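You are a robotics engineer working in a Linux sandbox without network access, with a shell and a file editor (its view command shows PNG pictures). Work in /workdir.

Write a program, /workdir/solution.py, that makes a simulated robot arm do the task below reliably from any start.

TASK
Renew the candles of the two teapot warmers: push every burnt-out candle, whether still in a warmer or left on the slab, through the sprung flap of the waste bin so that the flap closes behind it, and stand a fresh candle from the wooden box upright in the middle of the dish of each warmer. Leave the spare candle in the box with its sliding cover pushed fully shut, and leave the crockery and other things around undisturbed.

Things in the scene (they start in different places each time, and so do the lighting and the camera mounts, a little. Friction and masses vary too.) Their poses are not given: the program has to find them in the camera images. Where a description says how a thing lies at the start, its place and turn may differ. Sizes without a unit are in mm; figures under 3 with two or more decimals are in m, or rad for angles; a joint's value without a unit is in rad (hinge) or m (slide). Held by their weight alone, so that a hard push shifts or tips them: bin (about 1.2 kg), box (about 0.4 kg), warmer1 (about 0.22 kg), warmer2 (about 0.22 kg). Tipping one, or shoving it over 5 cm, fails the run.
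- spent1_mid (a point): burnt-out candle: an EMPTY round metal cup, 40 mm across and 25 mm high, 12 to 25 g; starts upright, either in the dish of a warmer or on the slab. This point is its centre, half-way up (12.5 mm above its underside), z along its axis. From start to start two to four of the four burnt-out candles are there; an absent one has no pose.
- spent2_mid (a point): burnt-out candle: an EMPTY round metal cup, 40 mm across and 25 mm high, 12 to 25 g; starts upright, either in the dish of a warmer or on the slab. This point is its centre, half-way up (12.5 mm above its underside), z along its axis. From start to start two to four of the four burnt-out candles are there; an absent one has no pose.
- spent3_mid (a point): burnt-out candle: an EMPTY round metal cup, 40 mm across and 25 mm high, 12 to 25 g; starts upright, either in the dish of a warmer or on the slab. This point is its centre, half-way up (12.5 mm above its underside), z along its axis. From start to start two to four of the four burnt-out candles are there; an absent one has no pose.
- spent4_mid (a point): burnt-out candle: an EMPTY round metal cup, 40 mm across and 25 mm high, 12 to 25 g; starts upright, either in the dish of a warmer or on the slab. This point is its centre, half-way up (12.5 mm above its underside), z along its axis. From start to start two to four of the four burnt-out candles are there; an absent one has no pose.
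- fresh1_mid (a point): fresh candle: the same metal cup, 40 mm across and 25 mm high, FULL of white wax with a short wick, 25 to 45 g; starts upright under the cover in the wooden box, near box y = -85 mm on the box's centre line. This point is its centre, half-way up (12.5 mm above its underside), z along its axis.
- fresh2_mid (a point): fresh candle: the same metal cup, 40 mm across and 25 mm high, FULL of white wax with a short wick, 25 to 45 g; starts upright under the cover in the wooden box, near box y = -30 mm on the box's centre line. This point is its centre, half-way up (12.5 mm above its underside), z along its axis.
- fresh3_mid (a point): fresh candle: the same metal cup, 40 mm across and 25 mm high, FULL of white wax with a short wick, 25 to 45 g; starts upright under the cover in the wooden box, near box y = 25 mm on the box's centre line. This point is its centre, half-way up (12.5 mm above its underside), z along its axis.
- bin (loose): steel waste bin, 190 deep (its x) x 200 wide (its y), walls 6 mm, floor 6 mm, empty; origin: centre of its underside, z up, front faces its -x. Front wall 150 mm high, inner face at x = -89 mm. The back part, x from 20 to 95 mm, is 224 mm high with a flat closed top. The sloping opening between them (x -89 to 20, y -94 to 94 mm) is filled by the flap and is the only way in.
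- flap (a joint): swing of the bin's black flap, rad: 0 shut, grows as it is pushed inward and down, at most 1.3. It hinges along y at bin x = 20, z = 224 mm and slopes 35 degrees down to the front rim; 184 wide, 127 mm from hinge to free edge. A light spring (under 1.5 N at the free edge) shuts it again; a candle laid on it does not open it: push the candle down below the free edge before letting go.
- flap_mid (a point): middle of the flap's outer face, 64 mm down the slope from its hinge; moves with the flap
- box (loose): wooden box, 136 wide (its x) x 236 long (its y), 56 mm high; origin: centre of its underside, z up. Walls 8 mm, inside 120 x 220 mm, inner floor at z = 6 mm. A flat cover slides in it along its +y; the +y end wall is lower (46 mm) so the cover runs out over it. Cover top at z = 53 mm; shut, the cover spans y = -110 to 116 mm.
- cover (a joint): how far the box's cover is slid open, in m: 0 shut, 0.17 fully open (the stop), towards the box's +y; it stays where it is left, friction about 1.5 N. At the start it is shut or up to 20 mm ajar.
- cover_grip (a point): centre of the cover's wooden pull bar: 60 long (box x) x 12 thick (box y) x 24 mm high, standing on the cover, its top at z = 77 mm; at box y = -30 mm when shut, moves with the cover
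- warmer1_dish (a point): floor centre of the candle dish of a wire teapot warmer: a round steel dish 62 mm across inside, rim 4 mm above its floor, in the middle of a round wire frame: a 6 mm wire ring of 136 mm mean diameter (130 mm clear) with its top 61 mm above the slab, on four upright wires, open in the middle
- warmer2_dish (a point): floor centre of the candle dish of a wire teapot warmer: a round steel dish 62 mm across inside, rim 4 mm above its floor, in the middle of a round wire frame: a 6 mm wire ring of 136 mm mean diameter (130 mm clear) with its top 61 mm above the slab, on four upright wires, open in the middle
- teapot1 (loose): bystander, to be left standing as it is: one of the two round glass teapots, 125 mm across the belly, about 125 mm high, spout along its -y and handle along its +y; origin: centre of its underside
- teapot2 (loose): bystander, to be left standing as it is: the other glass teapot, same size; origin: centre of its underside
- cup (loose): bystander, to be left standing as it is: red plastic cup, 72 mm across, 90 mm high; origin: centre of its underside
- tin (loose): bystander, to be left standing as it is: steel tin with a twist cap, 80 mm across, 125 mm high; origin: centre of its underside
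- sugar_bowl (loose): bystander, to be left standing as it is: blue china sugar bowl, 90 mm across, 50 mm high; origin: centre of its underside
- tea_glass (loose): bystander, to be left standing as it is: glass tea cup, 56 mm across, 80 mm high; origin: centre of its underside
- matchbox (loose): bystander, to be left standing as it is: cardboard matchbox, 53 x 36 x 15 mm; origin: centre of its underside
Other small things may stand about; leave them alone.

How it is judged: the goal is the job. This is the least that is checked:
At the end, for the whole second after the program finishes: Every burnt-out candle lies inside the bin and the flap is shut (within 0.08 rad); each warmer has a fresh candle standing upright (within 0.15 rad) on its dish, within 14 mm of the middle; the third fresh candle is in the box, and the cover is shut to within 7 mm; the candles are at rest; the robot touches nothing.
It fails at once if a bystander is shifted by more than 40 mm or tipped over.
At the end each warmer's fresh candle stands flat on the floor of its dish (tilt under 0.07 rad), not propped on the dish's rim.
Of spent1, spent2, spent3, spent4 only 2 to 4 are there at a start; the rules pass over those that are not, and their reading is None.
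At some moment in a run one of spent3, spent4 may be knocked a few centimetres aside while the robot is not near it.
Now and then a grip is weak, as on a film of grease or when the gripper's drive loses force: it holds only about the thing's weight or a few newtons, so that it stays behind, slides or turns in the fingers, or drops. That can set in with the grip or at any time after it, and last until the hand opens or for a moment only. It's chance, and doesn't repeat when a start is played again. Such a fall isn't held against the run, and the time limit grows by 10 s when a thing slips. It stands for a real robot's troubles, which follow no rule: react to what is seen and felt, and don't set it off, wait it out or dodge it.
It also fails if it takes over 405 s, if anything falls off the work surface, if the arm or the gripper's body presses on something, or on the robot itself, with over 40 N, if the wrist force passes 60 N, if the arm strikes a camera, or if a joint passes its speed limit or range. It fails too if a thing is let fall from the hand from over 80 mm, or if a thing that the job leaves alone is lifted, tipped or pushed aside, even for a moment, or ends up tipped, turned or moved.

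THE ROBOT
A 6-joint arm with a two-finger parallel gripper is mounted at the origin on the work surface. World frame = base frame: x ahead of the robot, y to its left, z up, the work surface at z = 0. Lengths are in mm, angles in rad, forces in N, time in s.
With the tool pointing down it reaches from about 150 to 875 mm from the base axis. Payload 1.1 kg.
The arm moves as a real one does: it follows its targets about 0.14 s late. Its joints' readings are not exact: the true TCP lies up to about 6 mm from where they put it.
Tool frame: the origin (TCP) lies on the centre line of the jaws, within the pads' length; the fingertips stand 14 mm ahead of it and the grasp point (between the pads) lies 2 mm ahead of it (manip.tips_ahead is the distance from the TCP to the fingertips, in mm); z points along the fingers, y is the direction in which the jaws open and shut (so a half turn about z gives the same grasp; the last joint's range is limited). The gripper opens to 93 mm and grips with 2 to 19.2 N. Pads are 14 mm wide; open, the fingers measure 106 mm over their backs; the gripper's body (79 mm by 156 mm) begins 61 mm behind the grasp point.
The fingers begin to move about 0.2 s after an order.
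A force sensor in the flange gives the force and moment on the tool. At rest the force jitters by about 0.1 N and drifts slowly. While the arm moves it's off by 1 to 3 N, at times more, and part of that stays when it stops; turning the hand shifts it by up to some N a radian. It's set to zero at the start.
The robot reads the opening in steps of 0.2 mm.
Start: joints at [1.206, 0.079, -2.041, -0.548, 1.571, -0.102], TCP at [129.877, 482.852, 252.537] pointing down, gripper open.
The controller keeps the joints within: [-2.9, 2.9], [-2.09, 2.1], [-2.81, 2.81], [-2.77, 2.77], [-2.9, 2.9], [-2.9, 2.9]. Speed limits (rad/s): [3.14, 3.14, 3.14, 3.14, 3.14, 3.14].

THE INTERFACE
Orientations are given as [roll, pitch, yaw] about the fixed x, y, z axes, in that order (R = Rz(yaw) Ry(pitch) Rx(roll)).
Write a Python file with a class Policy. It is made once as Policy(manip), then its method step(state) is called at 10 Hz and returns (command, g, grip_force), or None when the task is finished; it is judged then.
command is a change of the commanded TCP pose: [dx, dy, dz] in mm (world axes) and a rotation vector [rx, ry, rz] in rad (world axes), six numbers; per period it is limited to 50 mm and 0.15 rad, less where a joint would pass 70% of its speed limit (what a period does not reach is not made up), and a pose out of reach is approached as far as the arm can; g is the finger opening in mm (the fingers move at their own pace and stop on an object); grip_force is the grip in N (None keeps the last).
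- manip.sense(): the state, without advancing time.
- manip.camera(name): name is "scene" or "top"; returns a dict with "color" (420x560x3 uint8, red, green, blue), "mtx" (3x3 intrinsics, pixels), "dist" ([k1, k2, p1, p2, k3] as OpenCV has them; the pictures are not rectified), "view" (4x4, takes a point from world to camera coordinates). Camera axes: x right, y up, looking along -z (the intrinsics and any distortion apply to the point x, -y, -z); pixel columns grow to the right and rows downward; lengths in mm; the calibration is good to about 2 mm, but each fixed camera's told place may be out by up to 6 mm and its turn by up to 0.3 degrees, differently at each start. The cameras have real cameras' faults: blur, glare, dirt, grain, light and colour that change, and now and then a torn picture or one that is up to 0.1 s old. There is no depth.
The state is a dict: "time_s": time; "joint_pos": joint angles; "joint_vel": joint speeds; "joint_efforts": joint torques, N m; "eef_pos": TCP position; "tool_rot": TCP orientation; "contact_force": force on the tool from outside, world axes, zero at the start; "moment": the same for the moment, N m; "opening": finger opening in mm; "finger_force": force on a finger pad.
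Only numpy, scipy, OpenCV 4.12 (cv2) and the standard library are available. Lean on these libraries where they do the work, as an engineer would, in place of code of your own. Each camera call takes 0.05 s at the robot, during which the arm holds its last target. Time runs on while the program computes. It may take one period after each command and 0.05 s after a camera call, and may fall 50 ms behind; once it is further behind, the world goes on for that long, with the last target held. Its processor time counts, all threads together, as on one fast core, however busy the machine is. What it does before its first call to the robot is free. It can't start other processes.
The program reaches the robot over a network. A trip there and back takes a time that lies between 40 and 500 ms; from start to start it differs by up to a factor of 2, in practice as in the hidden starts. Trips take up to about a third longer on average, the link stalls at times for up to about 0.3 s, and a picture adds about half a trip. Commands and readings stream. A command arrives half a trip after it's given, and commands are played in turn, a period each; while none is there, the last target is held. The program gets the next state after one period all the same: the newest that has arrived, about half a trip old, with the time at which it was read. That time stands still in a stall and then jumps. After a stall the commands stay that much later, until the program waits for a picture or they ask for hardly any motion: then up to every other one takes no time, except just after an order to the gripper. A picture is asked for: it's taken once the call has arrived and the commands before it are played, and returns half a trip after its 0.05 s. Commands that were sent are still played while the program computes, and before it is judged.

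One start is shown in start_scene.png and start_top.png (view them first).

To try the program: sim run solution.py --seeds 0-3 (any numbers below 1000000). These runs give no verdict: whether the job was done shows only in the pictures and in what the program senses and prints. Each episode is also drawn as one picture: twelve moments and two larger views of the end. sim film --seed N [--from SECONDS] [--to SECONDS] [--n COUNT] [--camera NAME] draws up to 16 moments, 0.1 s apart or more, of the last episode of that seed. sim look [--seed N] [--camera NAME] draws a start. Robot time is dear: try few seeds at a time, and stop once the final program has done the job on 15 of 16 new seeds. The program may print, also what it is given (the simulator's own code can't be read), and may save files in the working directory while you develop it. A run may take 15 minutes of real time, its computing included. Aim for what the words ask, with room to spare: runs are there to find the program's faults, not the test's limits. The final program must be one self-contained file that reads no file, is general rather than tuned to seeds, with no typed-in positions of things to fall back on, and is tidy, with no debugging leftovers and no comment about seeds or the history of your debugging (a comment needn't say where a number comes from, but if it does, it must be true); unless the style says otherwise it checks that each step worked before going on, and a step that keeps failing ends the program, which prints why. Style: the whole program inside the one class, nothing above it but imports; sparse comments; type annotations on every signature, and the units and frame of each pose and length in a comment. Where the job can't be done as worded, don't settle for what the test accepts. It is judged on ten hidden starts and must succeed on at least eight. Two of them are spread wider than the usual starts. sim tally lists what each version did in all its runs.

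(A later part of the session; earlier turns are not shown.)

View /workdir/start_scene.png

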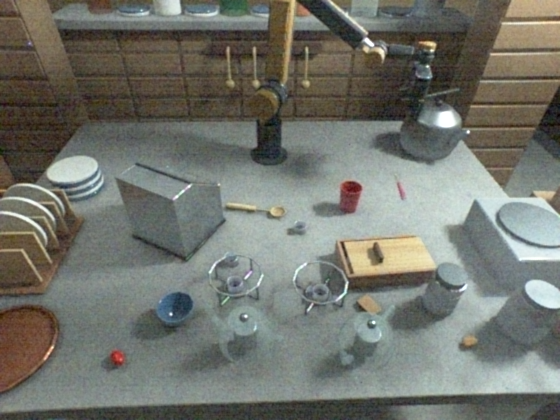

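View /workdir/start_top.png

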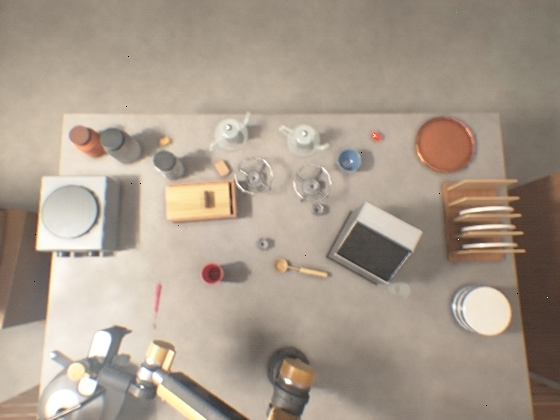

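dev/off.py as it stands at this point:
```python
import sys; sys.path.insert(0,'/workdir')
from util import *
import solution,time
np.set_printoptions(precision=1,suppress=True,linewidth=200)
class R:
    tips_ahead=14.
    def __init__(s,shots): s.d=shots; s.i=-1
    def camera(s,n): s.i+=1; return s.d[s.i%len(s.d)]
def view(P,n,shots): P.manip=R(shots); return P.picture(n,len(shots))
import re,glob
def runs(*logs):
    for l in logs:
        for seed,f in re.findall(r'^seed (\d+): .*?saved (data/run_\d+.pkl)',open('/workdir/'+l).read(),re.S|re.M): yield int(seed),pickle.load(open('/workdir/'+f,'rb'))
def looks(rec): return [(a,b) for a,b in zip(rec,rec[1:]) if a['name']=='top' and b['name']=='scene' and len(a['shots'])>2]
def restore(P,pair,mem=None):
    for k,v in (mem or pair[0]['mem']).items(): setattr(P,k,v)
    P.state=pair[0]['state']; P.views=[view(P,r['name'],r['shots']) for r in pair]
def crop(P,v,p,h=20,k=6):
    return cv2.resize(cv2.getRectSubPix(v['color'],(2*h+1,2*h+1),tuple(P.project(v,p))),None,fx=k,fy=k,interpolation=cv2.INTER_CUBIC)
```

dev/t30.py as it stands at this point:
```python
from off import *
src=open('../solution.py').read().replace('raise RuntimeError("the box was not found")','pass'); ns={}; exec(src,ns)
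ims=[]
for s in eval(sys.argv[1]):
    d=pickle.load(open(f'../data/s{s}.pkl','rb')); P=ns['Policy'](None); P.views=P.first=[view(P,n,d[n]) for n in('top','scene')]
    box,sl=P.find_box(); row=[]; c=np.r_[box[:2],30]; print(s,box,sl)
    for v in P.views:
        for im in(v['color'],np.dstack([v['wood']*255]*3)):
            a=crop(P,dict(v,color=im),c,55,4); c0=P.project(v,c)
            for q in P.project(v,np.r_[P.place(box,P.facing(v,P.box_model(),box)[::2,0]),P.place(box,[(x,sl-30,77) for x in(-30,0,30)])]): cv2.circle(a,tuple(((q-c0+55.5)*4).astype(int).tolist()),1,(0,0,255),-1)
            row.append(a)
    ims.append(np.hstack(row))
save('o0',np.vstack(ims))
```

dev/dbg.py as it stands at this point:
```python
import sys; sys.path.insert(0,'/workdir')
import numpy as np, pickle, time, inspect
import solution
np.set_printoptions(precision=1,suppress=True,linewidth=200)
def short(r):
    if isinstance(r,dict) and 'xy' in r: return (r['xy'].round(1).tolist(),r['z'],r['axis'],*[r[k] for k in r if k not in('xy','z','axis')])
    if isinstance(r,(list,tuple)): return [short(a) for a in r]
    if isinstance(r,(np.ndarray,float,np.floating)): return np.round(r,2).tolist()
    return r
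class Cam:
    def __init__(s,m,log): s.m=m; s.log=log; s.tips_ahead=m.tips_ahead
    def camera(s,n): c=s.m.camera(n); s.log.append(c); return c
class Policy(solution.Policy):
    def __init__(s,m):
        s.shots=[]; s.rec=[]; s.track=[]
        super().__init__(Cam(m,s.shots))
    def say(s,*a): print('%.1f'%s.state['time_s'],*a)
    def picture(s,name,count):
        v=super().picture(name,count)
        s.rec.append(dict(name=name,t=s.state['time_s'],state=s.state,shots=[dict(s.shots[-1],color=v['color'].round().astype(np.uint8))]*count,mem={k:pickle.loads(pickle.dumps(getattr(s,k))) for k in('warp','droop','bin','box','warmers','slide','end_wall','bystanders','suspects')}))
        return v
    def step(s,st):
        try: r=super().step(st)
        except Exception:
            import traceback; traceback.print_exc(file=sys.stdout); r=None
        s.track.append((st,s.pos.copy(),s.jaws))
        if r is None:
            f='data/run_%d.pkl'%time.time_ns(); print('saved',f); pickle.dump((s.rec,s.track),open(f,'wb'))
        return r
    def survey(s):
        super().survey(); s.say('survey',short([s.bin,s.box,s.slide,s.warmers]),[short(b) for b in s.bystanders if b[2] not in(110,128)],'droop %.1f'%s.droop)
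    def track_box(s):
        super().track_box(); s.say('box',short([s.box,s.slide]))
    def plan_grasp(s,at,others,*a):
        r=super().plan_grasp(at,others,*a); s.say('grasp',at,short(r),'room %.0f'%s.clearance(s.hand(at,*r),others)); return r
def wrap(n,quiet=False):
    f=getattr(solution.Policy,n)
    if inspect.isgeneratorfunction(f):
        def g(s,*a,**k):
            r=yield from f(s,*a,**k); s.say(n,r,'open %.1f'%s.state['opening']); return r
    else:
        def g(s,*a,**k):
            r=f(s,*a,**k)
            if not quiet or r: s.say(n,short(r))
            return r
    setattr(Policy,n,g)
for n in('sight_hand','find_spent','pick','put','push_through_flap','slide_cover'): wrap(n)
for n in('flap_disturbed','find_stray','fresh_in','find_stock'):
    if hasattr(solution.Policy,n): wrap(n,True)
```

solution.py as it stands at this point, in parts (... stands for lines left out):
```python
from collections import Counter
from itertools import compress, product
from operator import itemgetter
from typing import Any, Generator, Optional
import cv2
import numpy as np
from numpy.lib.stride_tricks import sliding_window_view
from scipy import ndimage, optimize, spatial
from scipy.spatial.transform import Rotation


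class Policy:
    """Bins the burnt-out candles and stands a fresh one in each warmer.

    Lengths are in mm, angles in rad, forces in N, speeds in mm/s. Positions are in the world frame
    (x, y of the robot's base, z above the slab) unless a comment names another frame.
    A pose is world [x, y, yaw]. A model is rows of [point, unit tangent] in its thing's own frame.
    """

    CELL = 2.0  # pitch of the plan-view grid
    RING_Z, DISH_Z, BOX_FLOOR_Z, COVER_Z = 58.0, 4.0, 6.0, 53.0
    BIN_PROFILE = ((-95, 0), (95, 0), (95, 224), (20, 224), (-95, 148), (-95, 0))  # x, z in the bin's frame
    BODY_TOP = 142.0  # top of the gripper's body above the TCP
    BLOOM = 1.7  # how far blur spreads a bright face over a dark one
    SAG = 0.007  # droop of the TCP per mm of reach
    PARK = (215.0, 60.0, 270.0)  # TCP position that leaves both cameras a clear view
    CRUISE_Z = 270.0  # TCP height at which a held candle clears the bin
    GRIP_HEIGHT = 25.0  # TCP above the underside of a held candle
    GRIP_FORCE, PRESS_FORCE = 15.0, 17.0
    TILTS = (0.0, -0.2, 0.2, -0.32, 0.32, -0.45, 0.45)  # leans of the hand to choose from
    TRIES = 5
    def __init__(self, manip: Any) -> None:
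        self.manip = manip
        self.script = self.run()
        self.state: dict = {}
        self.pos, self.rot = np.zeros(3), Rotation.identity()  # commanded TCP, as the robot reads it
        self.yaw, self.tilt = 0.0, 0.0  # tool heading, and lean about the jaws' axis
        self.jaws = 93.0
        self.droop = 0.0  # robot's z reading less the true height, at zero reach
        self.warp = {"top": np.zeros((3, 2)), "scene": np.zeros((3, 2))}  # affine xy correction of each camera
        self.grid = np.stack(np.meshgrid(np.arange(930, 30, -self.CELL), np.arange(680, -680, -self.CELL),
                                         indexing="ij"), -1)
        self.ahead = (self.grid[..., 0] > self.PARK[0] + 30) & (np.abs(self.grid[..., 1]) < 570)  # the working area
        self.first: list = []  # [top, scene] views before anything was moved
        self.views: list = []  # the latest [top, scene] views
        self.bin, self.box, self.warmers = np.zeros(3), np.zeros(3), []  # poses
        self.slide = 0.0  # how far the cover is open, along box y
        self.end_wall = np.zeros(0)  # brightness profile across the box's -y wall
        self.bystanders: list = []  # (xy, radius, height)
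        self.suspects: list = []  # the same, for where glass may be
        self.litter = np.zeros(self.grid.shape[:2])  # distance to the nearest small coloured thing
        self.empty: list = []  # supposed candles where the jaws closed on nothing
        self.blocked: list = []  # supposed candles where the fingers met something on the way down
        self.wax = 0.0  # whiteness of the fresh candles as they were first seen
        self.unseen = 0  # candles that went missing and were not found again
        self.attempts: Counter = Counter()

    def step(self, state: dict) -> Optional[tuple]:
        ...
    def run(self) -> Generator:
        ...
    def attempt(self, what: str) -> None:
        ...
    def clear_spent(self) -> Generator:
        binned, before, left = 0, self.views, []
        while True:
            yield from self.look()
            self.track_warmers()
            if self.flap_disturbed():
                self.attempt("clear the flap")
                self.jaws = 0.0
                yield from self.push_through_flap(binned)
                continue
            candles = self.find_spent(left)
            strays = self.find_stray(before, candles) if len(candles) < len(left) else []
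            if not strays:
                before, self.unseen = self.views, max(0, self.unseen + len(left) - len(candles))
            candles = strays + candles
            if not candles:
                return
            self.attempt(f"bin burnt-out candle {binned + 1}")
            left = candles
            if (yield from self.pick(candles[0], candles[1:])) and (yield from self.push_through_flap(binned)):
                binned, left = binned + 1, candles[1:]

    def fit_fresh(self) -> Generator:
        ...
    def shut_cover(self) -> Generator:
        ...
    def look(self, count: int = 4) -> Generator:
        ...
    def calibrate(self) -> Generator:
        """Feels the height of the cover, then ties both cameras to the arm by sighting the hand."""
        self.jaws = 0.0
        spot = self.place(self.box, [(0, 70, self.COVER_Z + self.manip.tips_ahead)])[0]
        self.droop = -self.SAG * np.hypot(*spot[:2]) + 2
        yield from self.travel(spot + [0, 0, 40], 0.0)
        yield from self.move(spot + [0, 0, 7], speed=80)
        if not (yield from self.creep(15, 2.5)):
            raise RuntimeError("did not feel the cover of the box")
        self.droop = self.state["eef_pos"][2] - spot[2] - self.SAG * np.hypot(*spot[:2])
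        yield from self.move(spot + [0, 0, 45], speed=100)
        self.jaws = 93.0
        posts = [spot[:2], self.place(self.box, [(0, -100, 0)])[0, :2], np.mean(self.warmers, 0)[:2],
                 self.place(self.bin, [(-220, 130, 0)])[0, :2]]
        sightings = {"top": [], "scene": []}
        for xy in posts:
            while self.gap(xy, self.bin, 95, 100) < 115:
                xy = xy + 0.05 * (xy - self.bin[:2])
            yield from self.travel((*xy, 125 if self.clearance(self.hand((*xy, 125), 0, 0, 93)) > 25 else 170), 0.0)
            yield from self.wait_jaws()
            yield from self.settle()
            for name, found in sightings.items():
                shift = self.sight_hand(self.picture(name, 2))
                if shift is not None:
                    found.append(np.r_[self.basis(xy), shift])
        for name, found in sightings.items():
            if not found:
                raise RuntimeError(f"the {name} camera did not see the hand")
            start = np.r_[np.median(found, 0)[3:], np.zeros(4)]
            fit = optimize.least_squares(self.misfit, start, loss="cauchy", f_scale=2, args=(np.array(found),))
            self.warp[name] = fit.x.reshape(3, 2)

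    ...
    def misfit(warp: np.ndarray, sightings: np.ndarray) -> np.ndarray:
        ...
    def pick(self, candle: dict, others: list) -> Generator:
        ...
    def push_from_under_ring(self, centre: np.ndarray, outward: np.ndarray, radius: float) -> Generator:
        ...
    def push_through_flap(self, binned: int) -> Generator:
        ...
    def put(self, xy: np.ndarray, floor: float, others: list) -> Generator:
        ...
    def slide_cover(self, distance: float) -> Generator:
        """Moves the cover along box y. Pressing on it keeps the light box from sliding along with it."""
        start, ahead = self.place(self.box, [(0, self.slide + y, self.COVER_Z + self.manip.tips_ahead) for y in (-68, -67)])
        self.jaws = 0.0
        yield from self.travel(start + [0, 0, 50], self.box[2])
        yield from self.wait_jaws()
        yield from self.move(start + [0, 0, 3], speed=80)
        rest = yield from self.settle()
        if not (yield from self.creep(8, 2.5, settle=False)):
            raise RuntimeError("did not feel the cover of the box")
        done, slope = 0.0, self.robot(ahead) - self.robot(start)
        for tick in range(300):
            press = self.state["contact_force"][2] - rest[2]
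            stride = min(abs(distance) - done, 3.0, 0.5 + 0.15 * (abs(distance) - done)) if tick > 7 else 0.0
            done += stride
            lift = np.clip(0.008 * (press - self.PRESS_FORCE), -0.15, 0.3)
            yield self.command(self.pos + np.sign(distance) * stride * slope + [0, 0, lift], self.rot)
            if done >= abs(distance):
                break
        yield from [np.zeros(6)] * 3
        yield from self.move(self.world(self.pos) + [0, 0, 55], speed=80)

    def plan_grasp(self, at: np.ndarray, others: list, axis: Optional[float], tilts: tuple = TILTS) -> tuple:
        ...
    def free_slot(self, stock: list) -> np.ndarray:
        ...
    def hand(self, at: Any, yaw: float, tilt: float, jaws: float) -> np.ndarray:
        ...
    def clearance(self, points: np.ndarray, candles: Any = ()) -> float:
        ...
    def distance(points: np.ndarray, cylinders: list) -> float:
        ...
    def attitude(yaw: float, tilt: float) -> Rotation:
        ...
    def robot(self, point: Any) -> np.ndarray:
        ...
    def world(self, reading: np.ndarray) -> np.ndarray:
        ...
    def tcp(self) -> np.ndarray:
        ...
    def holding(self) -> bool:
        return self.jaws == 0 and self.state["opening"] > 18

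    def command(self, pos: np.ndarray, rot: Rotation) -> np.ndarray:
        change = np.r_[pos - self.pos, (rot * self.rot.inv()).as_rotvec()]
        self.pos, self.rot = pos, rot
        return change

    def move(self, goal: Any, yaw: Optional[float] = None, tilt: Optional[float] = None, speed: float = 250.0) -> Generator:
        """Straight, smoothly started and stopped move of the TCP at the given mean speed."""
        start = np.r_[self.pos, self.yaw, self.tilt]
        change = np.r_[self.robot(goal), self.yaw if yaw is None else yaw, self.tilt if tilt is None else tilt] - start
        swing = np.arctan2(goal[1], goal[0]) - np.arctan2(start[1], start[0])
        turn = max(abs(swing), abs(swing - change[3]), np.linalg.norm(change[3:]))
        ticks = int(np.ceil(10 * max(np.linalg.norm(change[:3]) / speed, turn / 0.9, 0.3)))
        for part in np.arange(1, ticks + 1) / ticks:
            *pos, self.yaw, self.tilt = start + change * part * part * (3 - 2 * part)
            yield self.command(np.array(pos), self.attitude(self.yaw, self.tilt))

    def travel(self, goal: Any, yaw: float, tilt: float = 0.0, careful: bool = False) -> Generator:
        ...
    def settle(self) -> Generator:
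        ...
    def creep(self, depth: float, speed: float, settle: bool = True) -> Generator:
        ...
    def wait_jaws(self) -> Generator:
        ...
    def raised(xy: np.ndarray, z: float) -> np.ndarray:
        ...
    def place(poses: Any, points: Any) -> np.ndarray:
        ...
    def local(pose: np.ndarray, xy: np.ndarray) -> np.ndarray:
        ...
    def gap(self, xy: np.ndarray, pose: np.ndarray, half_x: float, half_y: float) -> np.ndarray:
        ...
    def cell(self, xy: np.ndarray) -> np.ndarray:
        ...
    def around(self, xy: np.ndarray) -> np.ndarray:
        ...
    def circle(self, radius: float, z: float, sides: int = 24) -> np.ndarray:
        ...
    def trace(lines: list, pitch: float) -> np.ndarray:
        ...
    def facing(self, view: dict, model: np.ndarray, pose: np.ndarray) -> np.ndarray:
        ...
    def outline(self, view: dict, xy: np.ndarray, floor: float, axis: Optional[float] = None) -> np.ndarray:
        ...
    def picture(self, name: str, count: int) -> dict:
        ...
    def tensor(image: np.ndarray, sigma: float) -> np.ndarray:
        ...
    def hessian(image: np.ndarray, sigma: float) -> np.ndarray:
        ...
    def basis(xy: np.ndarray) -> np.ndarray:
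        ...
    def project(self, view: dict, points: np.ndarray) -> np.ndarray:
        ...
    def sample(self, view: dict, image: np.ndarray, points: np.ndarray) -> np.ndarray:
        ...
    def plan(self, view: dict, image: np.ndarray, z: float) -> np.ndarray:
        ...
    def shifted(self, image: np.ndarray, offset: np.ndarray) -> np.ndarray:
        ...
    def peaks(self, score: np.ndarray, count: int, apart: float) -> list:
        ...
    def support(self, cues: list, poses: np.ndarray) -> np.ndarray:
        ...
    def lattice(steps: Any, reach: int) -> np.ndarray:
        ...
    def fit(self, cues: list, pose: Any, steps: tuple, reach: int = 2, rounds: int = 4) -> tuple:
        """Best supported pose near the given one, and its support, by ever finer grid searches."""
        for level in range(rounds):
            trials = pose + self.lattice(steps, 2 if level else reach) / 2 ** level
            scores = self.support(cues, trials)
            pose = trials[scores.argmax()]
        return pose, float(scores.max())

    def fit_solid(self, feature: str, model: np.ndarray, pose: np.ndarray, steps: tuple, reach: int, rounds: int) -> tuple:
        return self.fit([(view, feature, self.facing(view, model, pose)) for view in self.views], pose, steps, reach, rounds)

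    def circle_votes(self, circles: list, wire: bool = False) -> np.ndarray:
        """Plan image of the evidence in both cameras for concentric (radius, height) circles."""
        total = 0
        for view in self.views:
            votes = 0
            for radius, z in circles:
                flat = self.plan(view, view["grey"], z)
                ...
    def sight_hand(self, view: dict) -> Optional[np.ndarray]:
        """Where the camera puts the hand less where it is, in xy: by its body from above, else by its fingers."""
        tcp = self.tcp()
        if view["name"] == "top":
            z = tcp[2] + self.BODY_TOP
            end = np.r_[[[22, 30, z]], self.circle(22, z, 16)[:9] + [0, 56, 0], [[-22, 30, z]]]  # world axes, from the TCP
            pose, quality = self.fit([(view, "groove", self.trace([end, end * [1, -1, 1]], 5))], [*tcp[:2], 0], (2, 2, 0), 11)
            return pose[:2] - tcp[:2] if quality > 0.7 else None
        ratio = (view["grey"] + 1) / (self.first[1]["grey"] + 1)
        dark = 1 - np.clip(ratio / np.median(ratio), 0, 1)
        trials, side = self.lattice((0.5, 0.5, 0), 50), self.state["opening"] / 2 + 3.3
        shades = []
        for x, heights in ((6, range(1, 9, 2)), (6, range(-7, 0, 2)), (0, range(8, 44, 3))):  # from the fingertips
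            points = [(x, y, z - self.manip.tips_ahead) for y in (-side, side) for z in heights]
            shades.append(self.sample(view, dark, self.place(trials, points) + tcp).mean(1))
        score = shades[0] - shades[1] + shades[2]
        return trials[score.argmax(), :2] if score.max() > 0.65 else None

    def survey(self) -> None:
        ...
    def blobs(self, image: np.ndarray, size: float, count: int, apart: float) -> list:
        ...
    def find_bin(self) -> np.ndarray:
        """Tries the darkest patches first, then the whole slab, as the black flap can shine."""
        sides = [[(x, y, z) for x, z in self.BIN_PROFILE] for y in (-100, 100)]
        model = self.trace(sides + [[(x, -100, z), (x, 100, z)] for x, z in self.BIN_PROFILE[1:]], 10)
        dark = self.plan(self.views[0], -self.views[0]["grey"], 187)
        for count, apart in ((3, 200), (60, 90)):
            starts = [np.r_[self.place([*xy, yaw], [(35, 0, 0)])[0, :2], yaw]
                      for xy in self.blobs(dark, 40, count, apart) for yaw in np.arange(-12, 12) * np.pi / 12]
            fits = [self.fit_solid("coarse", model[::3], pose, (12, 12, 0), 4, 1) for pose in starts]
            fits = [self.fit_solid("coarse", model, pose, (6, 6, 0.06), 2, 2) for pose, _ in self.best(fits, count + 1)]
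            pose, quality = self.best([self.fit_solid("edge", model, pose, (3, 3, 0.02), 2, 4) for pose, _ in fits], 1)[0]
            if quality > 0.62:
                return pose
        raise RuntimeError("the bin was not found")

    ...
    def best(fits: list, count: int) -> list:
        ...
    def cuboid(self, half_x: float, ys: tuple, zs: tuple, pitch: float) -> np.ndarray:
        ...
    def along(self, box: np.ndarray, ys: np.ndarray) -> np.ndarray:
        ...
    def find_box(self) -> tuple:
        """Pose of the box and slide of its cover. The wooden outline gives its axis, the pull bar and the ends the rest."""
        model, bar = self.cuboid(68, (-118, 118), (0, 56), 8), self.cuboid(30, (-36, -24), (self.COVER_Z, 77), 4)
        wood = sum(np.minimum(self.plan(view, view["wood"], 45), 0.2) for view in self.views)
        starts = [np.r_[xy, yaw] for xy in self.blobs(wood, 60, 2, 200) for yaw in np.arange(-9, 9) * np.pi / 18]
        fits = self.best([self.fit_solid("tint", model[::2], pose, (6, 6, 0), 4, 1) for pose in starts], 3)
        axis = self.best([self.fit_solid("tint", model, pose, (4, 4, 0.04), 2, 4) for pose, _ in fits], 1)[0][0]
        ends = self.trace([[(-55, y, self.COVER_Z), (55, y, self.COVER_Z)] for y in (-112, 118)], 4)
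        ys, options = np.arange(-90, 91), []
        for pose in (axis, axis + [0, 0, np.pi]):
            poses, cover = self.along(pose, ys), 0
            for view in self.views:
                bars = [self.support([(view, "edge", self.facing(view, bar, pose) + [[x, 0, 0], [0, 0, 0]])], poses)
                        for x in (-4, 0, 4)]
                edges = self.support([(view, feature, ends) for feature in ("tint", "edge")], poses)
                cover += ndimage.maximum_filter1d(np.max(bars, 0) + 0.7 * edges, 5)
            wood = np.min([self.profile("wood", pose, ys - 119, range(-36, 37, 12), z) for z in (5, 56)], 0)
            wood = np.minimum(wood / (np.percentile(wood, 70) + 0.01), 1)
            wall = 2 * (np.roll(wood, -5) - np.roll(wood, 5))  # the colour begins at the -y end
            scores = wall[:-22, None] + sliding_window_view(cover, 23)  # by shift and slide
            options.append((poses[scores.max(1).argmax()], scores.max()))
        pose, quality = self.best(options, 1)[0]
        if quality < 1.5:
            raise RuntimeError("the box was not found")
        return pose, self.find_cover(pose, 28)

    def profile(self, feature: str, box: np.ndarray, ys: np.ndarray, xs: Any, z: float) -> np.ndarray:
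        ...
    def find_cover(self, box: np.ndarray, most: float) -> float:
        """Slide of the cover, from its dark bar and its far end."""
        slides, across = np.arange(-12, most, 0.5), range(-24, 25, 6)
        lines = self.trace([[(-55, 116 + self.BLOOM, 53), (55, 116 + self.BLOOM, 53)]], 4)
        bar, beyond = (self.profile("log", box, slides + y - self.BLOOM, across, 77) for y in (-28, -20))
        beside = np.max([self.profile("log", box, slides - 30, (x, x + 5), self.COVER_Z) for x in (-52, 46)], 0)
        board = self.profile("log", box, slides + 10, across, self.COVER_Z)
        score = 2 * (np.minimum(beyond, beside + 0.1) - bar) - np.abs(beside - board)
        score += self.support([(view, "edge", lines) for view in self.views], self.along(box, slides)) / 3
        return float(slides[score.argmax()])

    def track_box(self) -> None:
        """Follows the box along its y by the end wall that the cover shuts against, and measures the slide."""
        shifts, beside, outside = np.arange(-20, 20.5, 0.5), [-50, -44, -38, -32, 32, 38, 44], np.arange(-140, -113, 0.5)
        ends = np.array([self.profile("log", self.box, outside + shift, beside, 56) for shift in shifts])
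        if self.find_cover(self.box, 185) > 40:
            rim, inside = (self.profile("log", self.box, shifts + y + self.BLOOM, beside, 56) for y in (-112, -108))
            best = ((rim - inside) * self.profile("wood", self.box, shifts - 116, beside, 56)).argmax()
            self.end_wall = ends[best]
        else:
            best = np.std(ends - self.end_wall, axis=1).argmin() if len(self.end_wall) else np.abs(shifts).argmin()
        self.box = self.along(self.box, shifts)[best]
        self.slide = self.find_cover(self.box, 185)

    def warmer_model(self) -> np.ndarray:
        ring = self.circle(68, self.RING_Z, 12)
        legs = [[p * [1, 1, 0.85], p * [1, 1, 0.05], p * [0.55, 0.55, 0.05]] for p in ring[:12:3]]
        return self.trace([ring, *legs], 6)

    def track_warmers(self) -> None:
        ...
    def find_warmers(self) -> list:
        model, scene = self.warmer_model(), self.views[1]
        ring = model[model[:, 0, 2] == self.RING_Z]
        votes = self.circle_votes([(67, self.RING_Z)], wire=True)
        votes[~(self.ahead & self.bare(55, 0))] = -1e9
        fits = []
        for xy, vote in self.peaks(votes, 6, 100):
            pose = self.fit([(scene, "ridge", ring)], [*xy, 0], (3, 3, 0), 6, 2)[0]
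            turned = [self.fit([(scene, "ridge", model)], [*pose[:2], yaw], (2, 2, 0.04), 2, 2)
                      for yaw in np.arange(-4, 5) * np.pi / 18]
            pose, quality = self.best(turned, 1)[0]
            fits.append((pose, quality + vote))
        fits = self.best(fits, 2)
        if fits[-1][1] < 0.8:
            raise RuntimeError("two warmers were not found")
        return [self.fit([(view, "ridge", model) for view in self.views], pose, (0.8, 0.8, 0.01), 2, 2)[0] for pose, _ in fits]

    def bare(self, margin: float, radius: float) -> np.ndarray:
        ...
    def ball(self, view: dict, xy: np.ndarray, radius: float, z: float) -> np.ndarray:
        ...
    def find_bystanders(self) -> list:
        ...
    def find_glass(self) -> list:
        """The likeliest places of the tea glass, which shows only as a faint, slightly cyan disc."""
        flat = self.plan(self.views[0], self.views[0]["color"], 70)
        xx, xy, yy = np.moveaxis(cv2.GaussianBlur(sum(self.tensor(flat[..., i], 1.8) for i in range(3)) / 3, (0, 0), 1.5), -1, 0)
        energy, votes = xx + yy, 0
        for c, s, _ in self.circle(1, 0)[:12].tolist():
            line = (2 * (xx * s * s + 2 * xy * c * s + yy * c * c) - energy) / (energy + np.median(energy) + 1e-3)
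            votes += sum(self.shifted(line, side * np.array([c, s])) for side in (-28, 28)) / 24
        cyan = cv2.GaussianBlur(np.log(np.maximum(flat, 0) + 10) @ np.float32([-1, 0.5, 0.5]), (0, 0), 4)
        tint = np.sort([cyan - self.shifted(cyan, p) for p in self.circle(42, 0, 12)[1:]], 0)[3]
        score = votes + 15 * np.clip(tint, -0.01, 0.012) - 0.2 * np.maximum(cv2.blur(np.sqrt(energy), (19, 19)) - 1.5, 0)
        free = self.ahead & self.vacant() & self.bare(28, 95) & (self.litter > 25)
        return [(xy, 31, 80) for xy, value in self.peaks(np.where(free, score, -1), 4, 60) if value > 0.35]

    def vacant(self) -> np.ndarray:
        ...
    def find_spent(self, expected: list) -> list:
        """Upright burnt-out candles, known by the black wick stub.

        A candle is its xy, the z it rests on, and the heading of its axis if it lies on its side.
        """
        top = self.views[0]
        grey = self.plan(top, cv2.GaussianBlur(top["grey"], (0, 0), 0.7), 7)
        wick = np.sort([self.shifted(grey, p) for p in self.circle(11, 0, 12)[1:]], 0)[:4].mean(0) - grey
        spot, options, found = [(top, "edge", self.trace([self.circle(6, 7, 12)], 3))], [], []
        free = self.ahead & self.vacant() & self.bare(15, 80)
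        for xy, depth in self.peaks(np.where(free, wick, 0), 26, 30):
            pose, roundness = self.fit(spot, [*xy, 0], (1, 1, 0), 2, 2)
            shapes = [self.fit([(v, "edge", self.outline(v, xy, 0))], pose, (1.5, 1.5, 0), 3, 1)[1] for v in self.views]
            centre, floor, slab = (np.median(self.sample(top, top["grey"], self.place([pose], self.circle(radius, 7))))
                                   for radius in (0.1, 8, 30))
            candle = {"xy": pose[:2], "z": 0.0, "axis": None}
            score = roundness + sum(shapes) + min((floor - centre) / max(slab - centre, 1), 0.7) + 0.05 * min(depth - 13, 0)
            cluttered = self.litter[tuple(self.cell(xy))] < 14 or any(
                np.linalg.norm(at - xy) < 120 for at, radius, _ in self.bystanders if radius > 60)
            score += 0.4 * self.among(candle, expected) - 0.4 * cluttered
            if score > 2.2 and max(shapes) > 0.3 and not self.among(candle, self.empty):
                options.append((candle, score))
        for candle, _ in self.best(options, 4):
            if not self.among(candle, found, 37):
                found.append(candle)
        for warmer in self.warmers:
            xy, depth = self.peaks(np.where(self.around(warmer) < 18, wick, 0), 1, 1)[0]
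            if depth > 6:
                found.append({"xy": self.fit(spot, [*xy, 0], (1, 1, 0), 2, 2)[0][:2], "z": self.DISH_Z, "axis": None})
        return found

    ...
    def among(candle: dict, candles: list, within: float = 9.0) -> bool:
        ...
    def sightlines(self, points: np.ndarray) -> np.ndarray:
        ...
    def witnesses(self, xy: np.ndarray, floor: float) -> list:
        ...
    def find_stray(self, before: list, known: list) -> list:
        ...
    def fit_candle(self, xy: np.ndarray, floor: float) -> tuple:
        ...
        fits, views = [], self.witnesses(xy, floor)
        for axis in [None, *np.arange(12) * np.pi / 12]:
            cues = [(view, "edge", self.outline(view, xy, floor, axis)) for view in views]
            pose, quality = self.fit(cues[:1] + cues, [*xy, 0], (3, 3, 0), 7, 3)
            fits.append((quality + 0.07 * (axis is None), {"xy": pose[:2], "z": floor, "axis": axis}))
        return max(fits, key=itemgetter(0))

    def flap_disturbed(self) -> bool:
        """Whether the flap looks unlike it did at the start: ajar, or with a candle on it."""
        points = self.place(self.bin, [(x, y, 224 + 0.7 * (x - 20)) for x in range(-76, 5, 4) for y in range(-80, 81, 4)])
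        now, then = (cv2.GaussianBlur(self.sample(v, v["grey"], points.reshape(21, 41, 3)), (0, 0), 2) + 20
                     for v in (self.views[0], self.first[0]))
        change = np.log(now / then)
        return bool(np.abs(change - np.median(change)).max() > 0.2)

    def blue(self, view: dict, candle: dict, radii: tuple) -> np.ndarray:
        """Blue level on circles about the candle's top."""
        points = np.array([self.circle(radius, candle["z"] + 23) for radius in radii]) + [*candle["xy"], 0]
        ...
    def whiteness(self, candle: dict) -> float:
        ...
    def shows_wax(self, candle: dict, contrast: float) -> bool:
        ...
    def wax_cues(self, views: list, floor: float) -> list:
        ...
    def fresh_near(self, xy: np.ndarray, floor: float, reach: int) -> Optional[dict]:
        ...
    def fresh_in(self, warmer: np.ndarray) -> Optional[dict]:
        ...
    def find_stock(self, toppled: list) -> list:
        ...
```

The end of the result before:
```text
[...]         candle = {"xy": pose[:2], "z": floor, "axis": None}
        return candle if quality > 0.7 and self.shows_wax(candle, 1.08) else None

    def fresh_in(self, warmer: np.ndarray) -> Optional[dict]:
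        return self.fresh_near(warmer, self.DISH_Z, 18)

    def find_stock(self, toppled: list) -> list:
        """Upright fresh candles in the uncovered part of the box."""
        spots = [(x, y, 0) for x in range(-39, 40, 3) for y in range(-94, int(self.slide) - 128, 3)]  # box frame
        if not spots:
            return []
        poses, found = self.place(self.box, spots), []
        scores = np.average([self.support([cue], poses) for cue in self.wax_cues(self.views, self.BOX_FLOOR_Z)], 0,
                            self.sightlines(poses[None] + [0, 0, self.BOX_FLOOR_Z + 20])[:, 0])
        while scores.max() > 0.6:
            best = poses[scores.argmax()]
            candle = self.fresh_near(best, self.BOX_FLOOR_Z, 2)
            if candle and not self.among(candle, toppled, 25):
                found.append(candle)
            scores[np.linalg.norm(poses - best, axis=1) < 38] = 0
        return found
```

```bash
cd /workdir/dev; cat > t36.py <<'E'
from off import *
src=open('../solution.py').read().replace('return trials[score.argmax(), :2] if score.max() > 0.65 else None','return trials[score.argmax(), :2].tolist(),round(float(score.max()),2)').replace('return bool(np.abs(change - np.median(change)).max() > 0.2)','return round(float(np.abs(change - np.median(change)).max()),2)'); ns={}; exec(src,ns)
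for seed,(rec,track) in runs(*sys.argv[1:]):
    P=ns['Policy'](None); L=looks(rec); restore(P,L[0]); P.first=P.views; o=[]
    for r in [r for r in rec if len(r['shots'])==2 and r['name']=='scene']:
        P.state=r['state']; P.droop=r['mem']['droop']; o.append(P.sight_hand(view(P,'scene',r['shots'])))
    f=[]
    for pair in L[1:]: restore(P,pair); f.append(P.flap_disturbed())
    print(seed,o,'flap',max(f))
E
python3 t36.py r1.log r2.log r3.log r4.log r5.log r7.log r8.log
```

```text
4 [([-14.0, 1.0], 1.02), ([-10.5, 0.5], 1.18), ([-12.5, 0.5], 1.02)] flap 0.02
1 [([-0.5, -3.5], 0.95), ([1.5, 2.0], 0.88), ([7.5, 5.0], 0.8)] flap 0.0
2 [([-6.5, 2.5], 1.2), ([-2.5, 5.0], 1.14), ([-2.0, 6.0], 1.1)] flap 0.03
9 [([-10.0, 2.0], 1.12), ([-8.0, 3.0], 1.07), ([-6.5, 4.0], 0.96)] flap 0.07
11 [([-9.0, -6.0], 1.06), ([-7.0, -3.5], 1.0), ([-7.0, -3.0], 0.91)] flap 0.14
0 [([-16.0, 3.0], 1.07), ([-13.5, 0.5], 1.06), ([-16.5, 0.5], 1.02)] flap 0.0
3 [([-1.5, -3.0], 1.26), ([-1.5, 2.0], 1.19), ([-0.5, 2.0], 1.04)] flap 0.01
14 [([-11.5, 3.0], 1.14), ([-7.0, 4.0], 0.97), ([-2.5, 5.0], 0.94)] flap 0.03
16 [([2.0, 1.5], 0.82), ([4.0, 7.0], 0.87), ([5.0, 8.5], 0.8)] flap 0.04
17 [([0.0, -2.0], 1.08), ([0.5, 1.5], 1.14), ([0.0, 1.0], 1.04)] flap 0.03
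18 [([4.5, 0.0], 1.07), ([2.5, 4.5], 0.95), ([3.0, 7.5], 0.92)] flap 0.01
19 [([-12.0, 2.0], 1.25), ([-9.0, 3.0], 1.11), ([-11.5, 3.5], 1.08)] flap 0.0
20 [([-2.5, -3.0], 1.32), ([-3.0, -1.5], 1.26), ([-2.0, -0.5], 1.1)] flap 0.18
100 [([-6.5, 4.0], 0.95), ([-6.5, 3.0], 1.09), ([-9.5, 3.5], 1.03)] flap 0.01
101 [([-2.5, -1.5], 1.19), ([-1.5, 2.0], 1.1), ([-2.0, 2.5], 1.05)] flap 0.02
102 [([-10.5, -1.0], 1.21), ([-7.5, 0.0], 1.01), ([-9.0, 0.5], 1.04)] flap 0.02
103 [([-4.0, -8.5], 1.21), ([-2.5, -5.0], 1.06), ([-1.0, -3.0], 0.92)] flap 0.01
203 [([1.0, -4.5], 0.51), ([2.0, -2.0], 0.82), ([2.5, -2.0], 0.85)] flap 0.02
228 [([-9.5, 1.5], 1.19), ([-7.0, 1.5], 1.18), ([-10.5, 0.5], 1.05)] flap 0.01
239 [([-0.5, -6.0], 1.16), ([-2.0, 0.0], 0.9), ([1.0, 2.5], 0.89)] flap 0.05
241 [([-9.0, -4.0], 0.94), ([-6.0, -3.0], 0.54), ([-7.5, -2.5], 0.82)] flap 0.08
273 [([-15.0, 0.0], 0.86), ([-12.0, -2.0], 0.87), ([-14.0, -1.5], 0.67)] flap 0.06
226 [([-7.5, 3.5], 0.75), ([-5.0, 3.0], 0.77), ([-7.5, 4.0], 0.89)] flap 0.01
273 [([-14.0, -0.5], 0.86), ([-13.5, -2.0], 0.57), ([-12.5, -2.0], 0.86), ([-13.5, -1.5], 0.68)] flap 0.06
203 [([1.5, -5.0], 0.51), ([1.5, -4.5], 0.52), ([2.0, -2.5], 0.8), ([2.5, -2.0], 0.85)] flap 0.01
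209 [([-15.0, 3.5], 0.81), ([-14.0, 2.0], 0.54), ([-10.5, 1.5], 0.58), ([-14.0, 2.0], 0.73)] flap 0.03
275 [([-2.0, 0.0], 1.04), ([-0.5, -1.5], 0.99), ([-2.0, 2.0], 0.93), ([-0.5, 2.5], 1.06)] flap 0.18
```

```bash
cd /workdir && python3 - <<'E'
s=open('solution.py').read()
def rep(a,b):
    global s
    assert s.count(a)==1,(s.count(a),a)
    s=s.replace(a,b)
rep('score.max() > 0.65 else None','score.max() > 0.4 else None')
rep('''        binned, before, left = 0, self.views, []
        while True:
            yield from self.look()
            self.track_warmers()
            if self.flap_disturbed():
''','''        binned, before, left = 0, self.views, self.find_spent([])
        while True:
            last = self.views
            yield from self.look()
            self.track_warmers()
            if self.flap_changed(self.first) and self.flap_changed(last):
''')
rep('''    def flap_disturbed(self) -> bool:
        """Whether the flap looks unlike it did at the start: ajar, or with a candle on it."""
        points = self.place(self.bin, [(x, y, 224 + 0.7 * (x - 20)) for x in range(-76, 5, 4) for y in range(-80, 81, 4)])
        now, then = (cv2.GaussianBlur(self.sample(v, v["grey"], points.reshape(21, 41, 3)), (0, 0), 2) + 20
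                     for v in (self.views[0], self.first[0]))
''','''    def flap_changed(self, before: list) -> bool:
        """Whether the flap looks unlike it did in the earlier views, as when ajar or with a candle on it."""
        face = [(x, y, 224 + 0.7 * (x - 20)) for x in range(-76, 5, 4) for y in range(-80, 81, 4)]  # bin frame
        points = self.place(self.bin, face).reshape(21, 41, 3)
        now, then = (cv2.GaussianBlur(self.sample(v, v["grey"], points), (0, 0), 2) + 20
                     for v in (self.views[0], before[0]))
''')
rep('''        start, ahead = self.place(self.box, [(0, self.slide + y, self.COVER_Z + self.manip.tips_ahead) for y in (-68, -67)])
''','''        spots = [(0, self.slide + y, self.COVER_Z + self.manip.tips_ahead) for y in (-68, -67)]  # TCP, box frame
        start, ahead = self.place(self.box, spots)
''')
rep('''    def move(self, goal: Any, yaw: Optional[float] = None, tilt: Optional[float] = None, speed: float = 250.0) -> Generator:
''','''    def move(self, goal: Any, yaw: Optional[float] = None, tilt: Optional[float] = None,
             speed: float = 250.0) -> Generator:
''')
rep('''    def fit_solid(self, feature: str, model: np.ndarray, pose: np.ndarray, steps: tuple, reach: int, rounds: int) -> tuple:
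        return self.fit([(view, feature, self.facing(view, model, pose)) for view in self.views], pose, steps, reach, rounds)
''','''    def fit_solid(self, feature: str, model: np.ndarray, pose: np.ndarray, steps: tuple, reach: int,
                  rounds: int) -> tuple:
        cues = [(view, feature, self.facing(view, model, pose)) for view in self.views]
        return self.fit(cues, pose, steps, reach, rounds)
''')
rep('''            end = np.r_[[[22, 30, z]], self.circle(22, z, 16)[:9] + [0, 56, 0], [[-22, 30, z]]]  # world axes, from the TCP
            pose, quality = self.fit([(view, "groove", self.trace([end, end * [1, -1, 1]], 5))], [*tcp[:2], 0], (2, 2, 0), 11)
''','''            end = np.r_[[[22, 30, z]], self.circle(22, z, 16)[:9] + [0, 56, 0], [[-22, 30, z]]]  # xy from the TCP
            body = self.trace([end, end * [1, -1, 1]], 5)
            pose, quality = self.fit([(view, "groove", body)], [*tcp[:2], 0], (2, 2, 0), 11)
''')
rep('''            fits = [self.fit_solid("coarse", model[::3], pose, (12, 12, 0), 4, 1) for pose in starts]
            fits = [self.fit_solid("coarse", model, pose, (6, 6, 0.06), 2, 2) for pose, _ in self.best(fits, count + 1)]
            pose, quality = self.best([self.fit_solid("edge", model, pose, (3, 3, 0.02), 2, 4) for pose, _ in fits], 1)[0]
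''','''            fits = [self.fit_solid("coarse", model[::3], pose, (12, 12, 0), 4, 1) for pose in starts]
            fits = [self.fit_solid("coarse", model, pose, (6, 6, 0.06), 2, 2) for pose, _ in self.best(fits, count + 1)]
            fits = [self.fit_solid("edge", model, pose, (3, 3, 0.02), 2, 4) for pose, _ in fits]
            pose, quality = self.best(fits, 1)[0]
''')
rep('''"""Pose of the box and slide of its cover. The wooden outline gives its axis, the pull bar and the ends the rest."""''',
'''"""Pose of the box and slide of its cover. The outline gives its axis, the pull bar and the ends the rest."""''')
rep('''        shifts, beside, outside = np.arange(-20, 20.5, 0.5), [-50, -44, -38, -32, 32, 38, 44], np.arange(-140, -113, 0.5)
''','''        shifts, outside = np.arange(-20, 20.5, 0.5), np.arange(-140, -113, 0.5)  # box y
        beside = [-50, -44, -38, -32, 32, 38, 44]  # box x, clear of the candles
''')
rep('''        return [self.fit([(view, "ridge", model) for view in self.views], pose, (0.8, 0.8, 0.01), 2, 2)[0] for pose, _ in fits]
''','''        cues = [(view, "ridge", model) for view in self.views]
        return [self.fit(cues, pose, (0.8, 0.8, 0.01), 2, 2)[0] for pose, _ in fits]
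''')
rep('''        xx, xy, yy = np.moveaxis(cv2.GaussianBlur(sum(self.tensor(flat[..., i], 1.8) for i in range(3)) / 3, (0, 0), 1.5), -1, 0)
''','''        field = sum(self.tensor(flat[..., i], 1.8) for i in range(3)) / 3
        xx, xy, yy = np.moveaxis(cv2.GaussianBlur(field, (0, 0), 1.5), -1, 0)
''')
rep('''        score = votes + 15 * np.clip(tint, -0.01, 0.012) - 0.2 * np.maximum(cv2.blur(np.sqrt(energy), (19, 19)) - 1.5, 0)
''','''        busy = np.maximum(cv2.blur(np.sqrt(energy), (19, 19)) - 1.5, 0)
        score = votes + 15 * np.clip(tint, -0.01, 0.012) - 0.2 * busy
''')
rep('''            score = roundness + sum(shapes) + min((floor - centre) / max(slab - centre, 1), 0.7) + 0.05 * min(depth - 13, 0)
''','''            stub = min((floor - centre) / max(slab - centre, 1), 0.7) + 0.05 * min(depth - 13, 0)
''')
rep('''            score += 0.4 * self.among(candle, expected) - 0.4 * cluttered''','''            score = roundness + sum(shapes) + stub + 0.4 * self.among(candle, expected) - 0.4 * cluttered''')
rep('''        """Upright burnt-out candles, known by the black wick stub.

        A candle is its xy, the z it rests on, and the heading of its axis if it lies on its side.
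        """''','''        """Upright burnt-out candles, known by the black wick stub."""''')
rep('''in its thing's own frame.
''','''in its thing's own frame.
    A candle is its world xy, the z it rests on, and the heading of its axis if it lies on its side.
''')
rep('''    RING_Z, DISH_Z, BOX_FLOOR_Z, COVER_Z = 58.0, 4.0, 6.0, 53.0
''','''    RING_Z, DISH_Z, BOX_FLOOR_Z, COVER_Z = 58.0, 4.0, 6.0, 53.0  # heights above the slab
''')
rep('''        spot = self.place(self.box, [(0, 70, self.COVER_Z + self.manip.tips_ahead)])[0]
''','''        spot = self.place(self.box, [(0, 70, self.COVER_Z + self.manip.tips_ahead)])[0]  # TCP, from the box frame
''')
rep('''        self.jaws = 93.0
        self.droop''','''        self.jaws = 93.0  # commanded opening
        self.droop''')
rep('''        ring = self.circle(68, self.RING_Z, 12)
        legs''','''        ring = self.circle(68, self.RING_Z, 12)  # warmer frame: origin on the slab, a leg along x
        legs''')
rep('''        slides, across = np.arange(-12, most, 0.5), range(-24, 25, 6)
''','''        slides, across = np.arange(-12, most, 0.5), range(-24, 25, 6)  # box y, box x
''')
open('solution.py','w').write(s)
E
sed -i "s/'flap_disturbed'/'flap_changed'/" dev/dbg.py
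awk 'length>120{print FNR": "length}' solution.py; python3 -m pyflakes solution.py; python3 - <<'E'
import ast
t=ast.parse(open('/workdir/solution.py').read()); src=open('/workdir/solution.py').read()
print([type(n).__name__ for n in t.body if not isinstance(n,(ast.Import,ast.ImportFrom))])
for f in ast.walk(t):
    if isinstance(f,ast.FunctionDef):
        if f.returns is None or any(a.annotation is None for a in f.args.args if a.arg!='self'): print('unannotated',f.name)
        if src.count('.'+f.name)==0: print('unused',f.name)
E
sim run solution.py --seeds 1000-1003 2>&1 | tee v1.log
```

```text
['ClassDef']
unused __init__
unused step
seed 1000: ran (224.52 s, 11.41 s of it while the program computed)
  peaks (forces smoothed over 0.04 s; joint_speed as a share of its limit): {'wrist_N': 19.1, 'joint_speed': 0.46}
  printed:
    Done: burnt-out candles binned, both warmers renewed, cover shut.
seed 1001: ran (230.82 s, 11.12 s of it while the program computed)
  peaks (forces smoothed over 0.04 s; joint_speed as a share of its limit): {'wrist_N': 16.18, 'joint_speed': 0.49}
  printed:
    Done: burnt-out candles binned, both warmers renewed, cover shut.
seed 1002: ran (188.16 s, 10.75 s of it while the program computed)
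  peaks (forces smoothed over 0.04 s; joint_speed as a share of its limit): {'wrist_N': 20.22, 'joint_speed': 0.46}
  printed:
    Done: burnt-out candles binned, both warmers renewed, cover shut.
seed 1003: ran (208.77 s, 11.03 s of it while the program computed)
  peaks (forces smoothed over 0.04 s; joint_speed as a share of its limit): {'wrist_N': 16.3, 'joint_speed': 0.46}
  printed:
    Done: burnt-out candles binned, both warmers renewed, cover shut.
seed 1000 drawn, picture: /workdir/pics/film_158_1000.png
seed 1001 drawn, picture: /workdir/pics/film_158_1001.png
seed 1002 drawn, picture: /workdir/pics/film_158_1002.png
seed 1003 drawn, picture: /workdir/pics/film_158_1003.png
4 run
```

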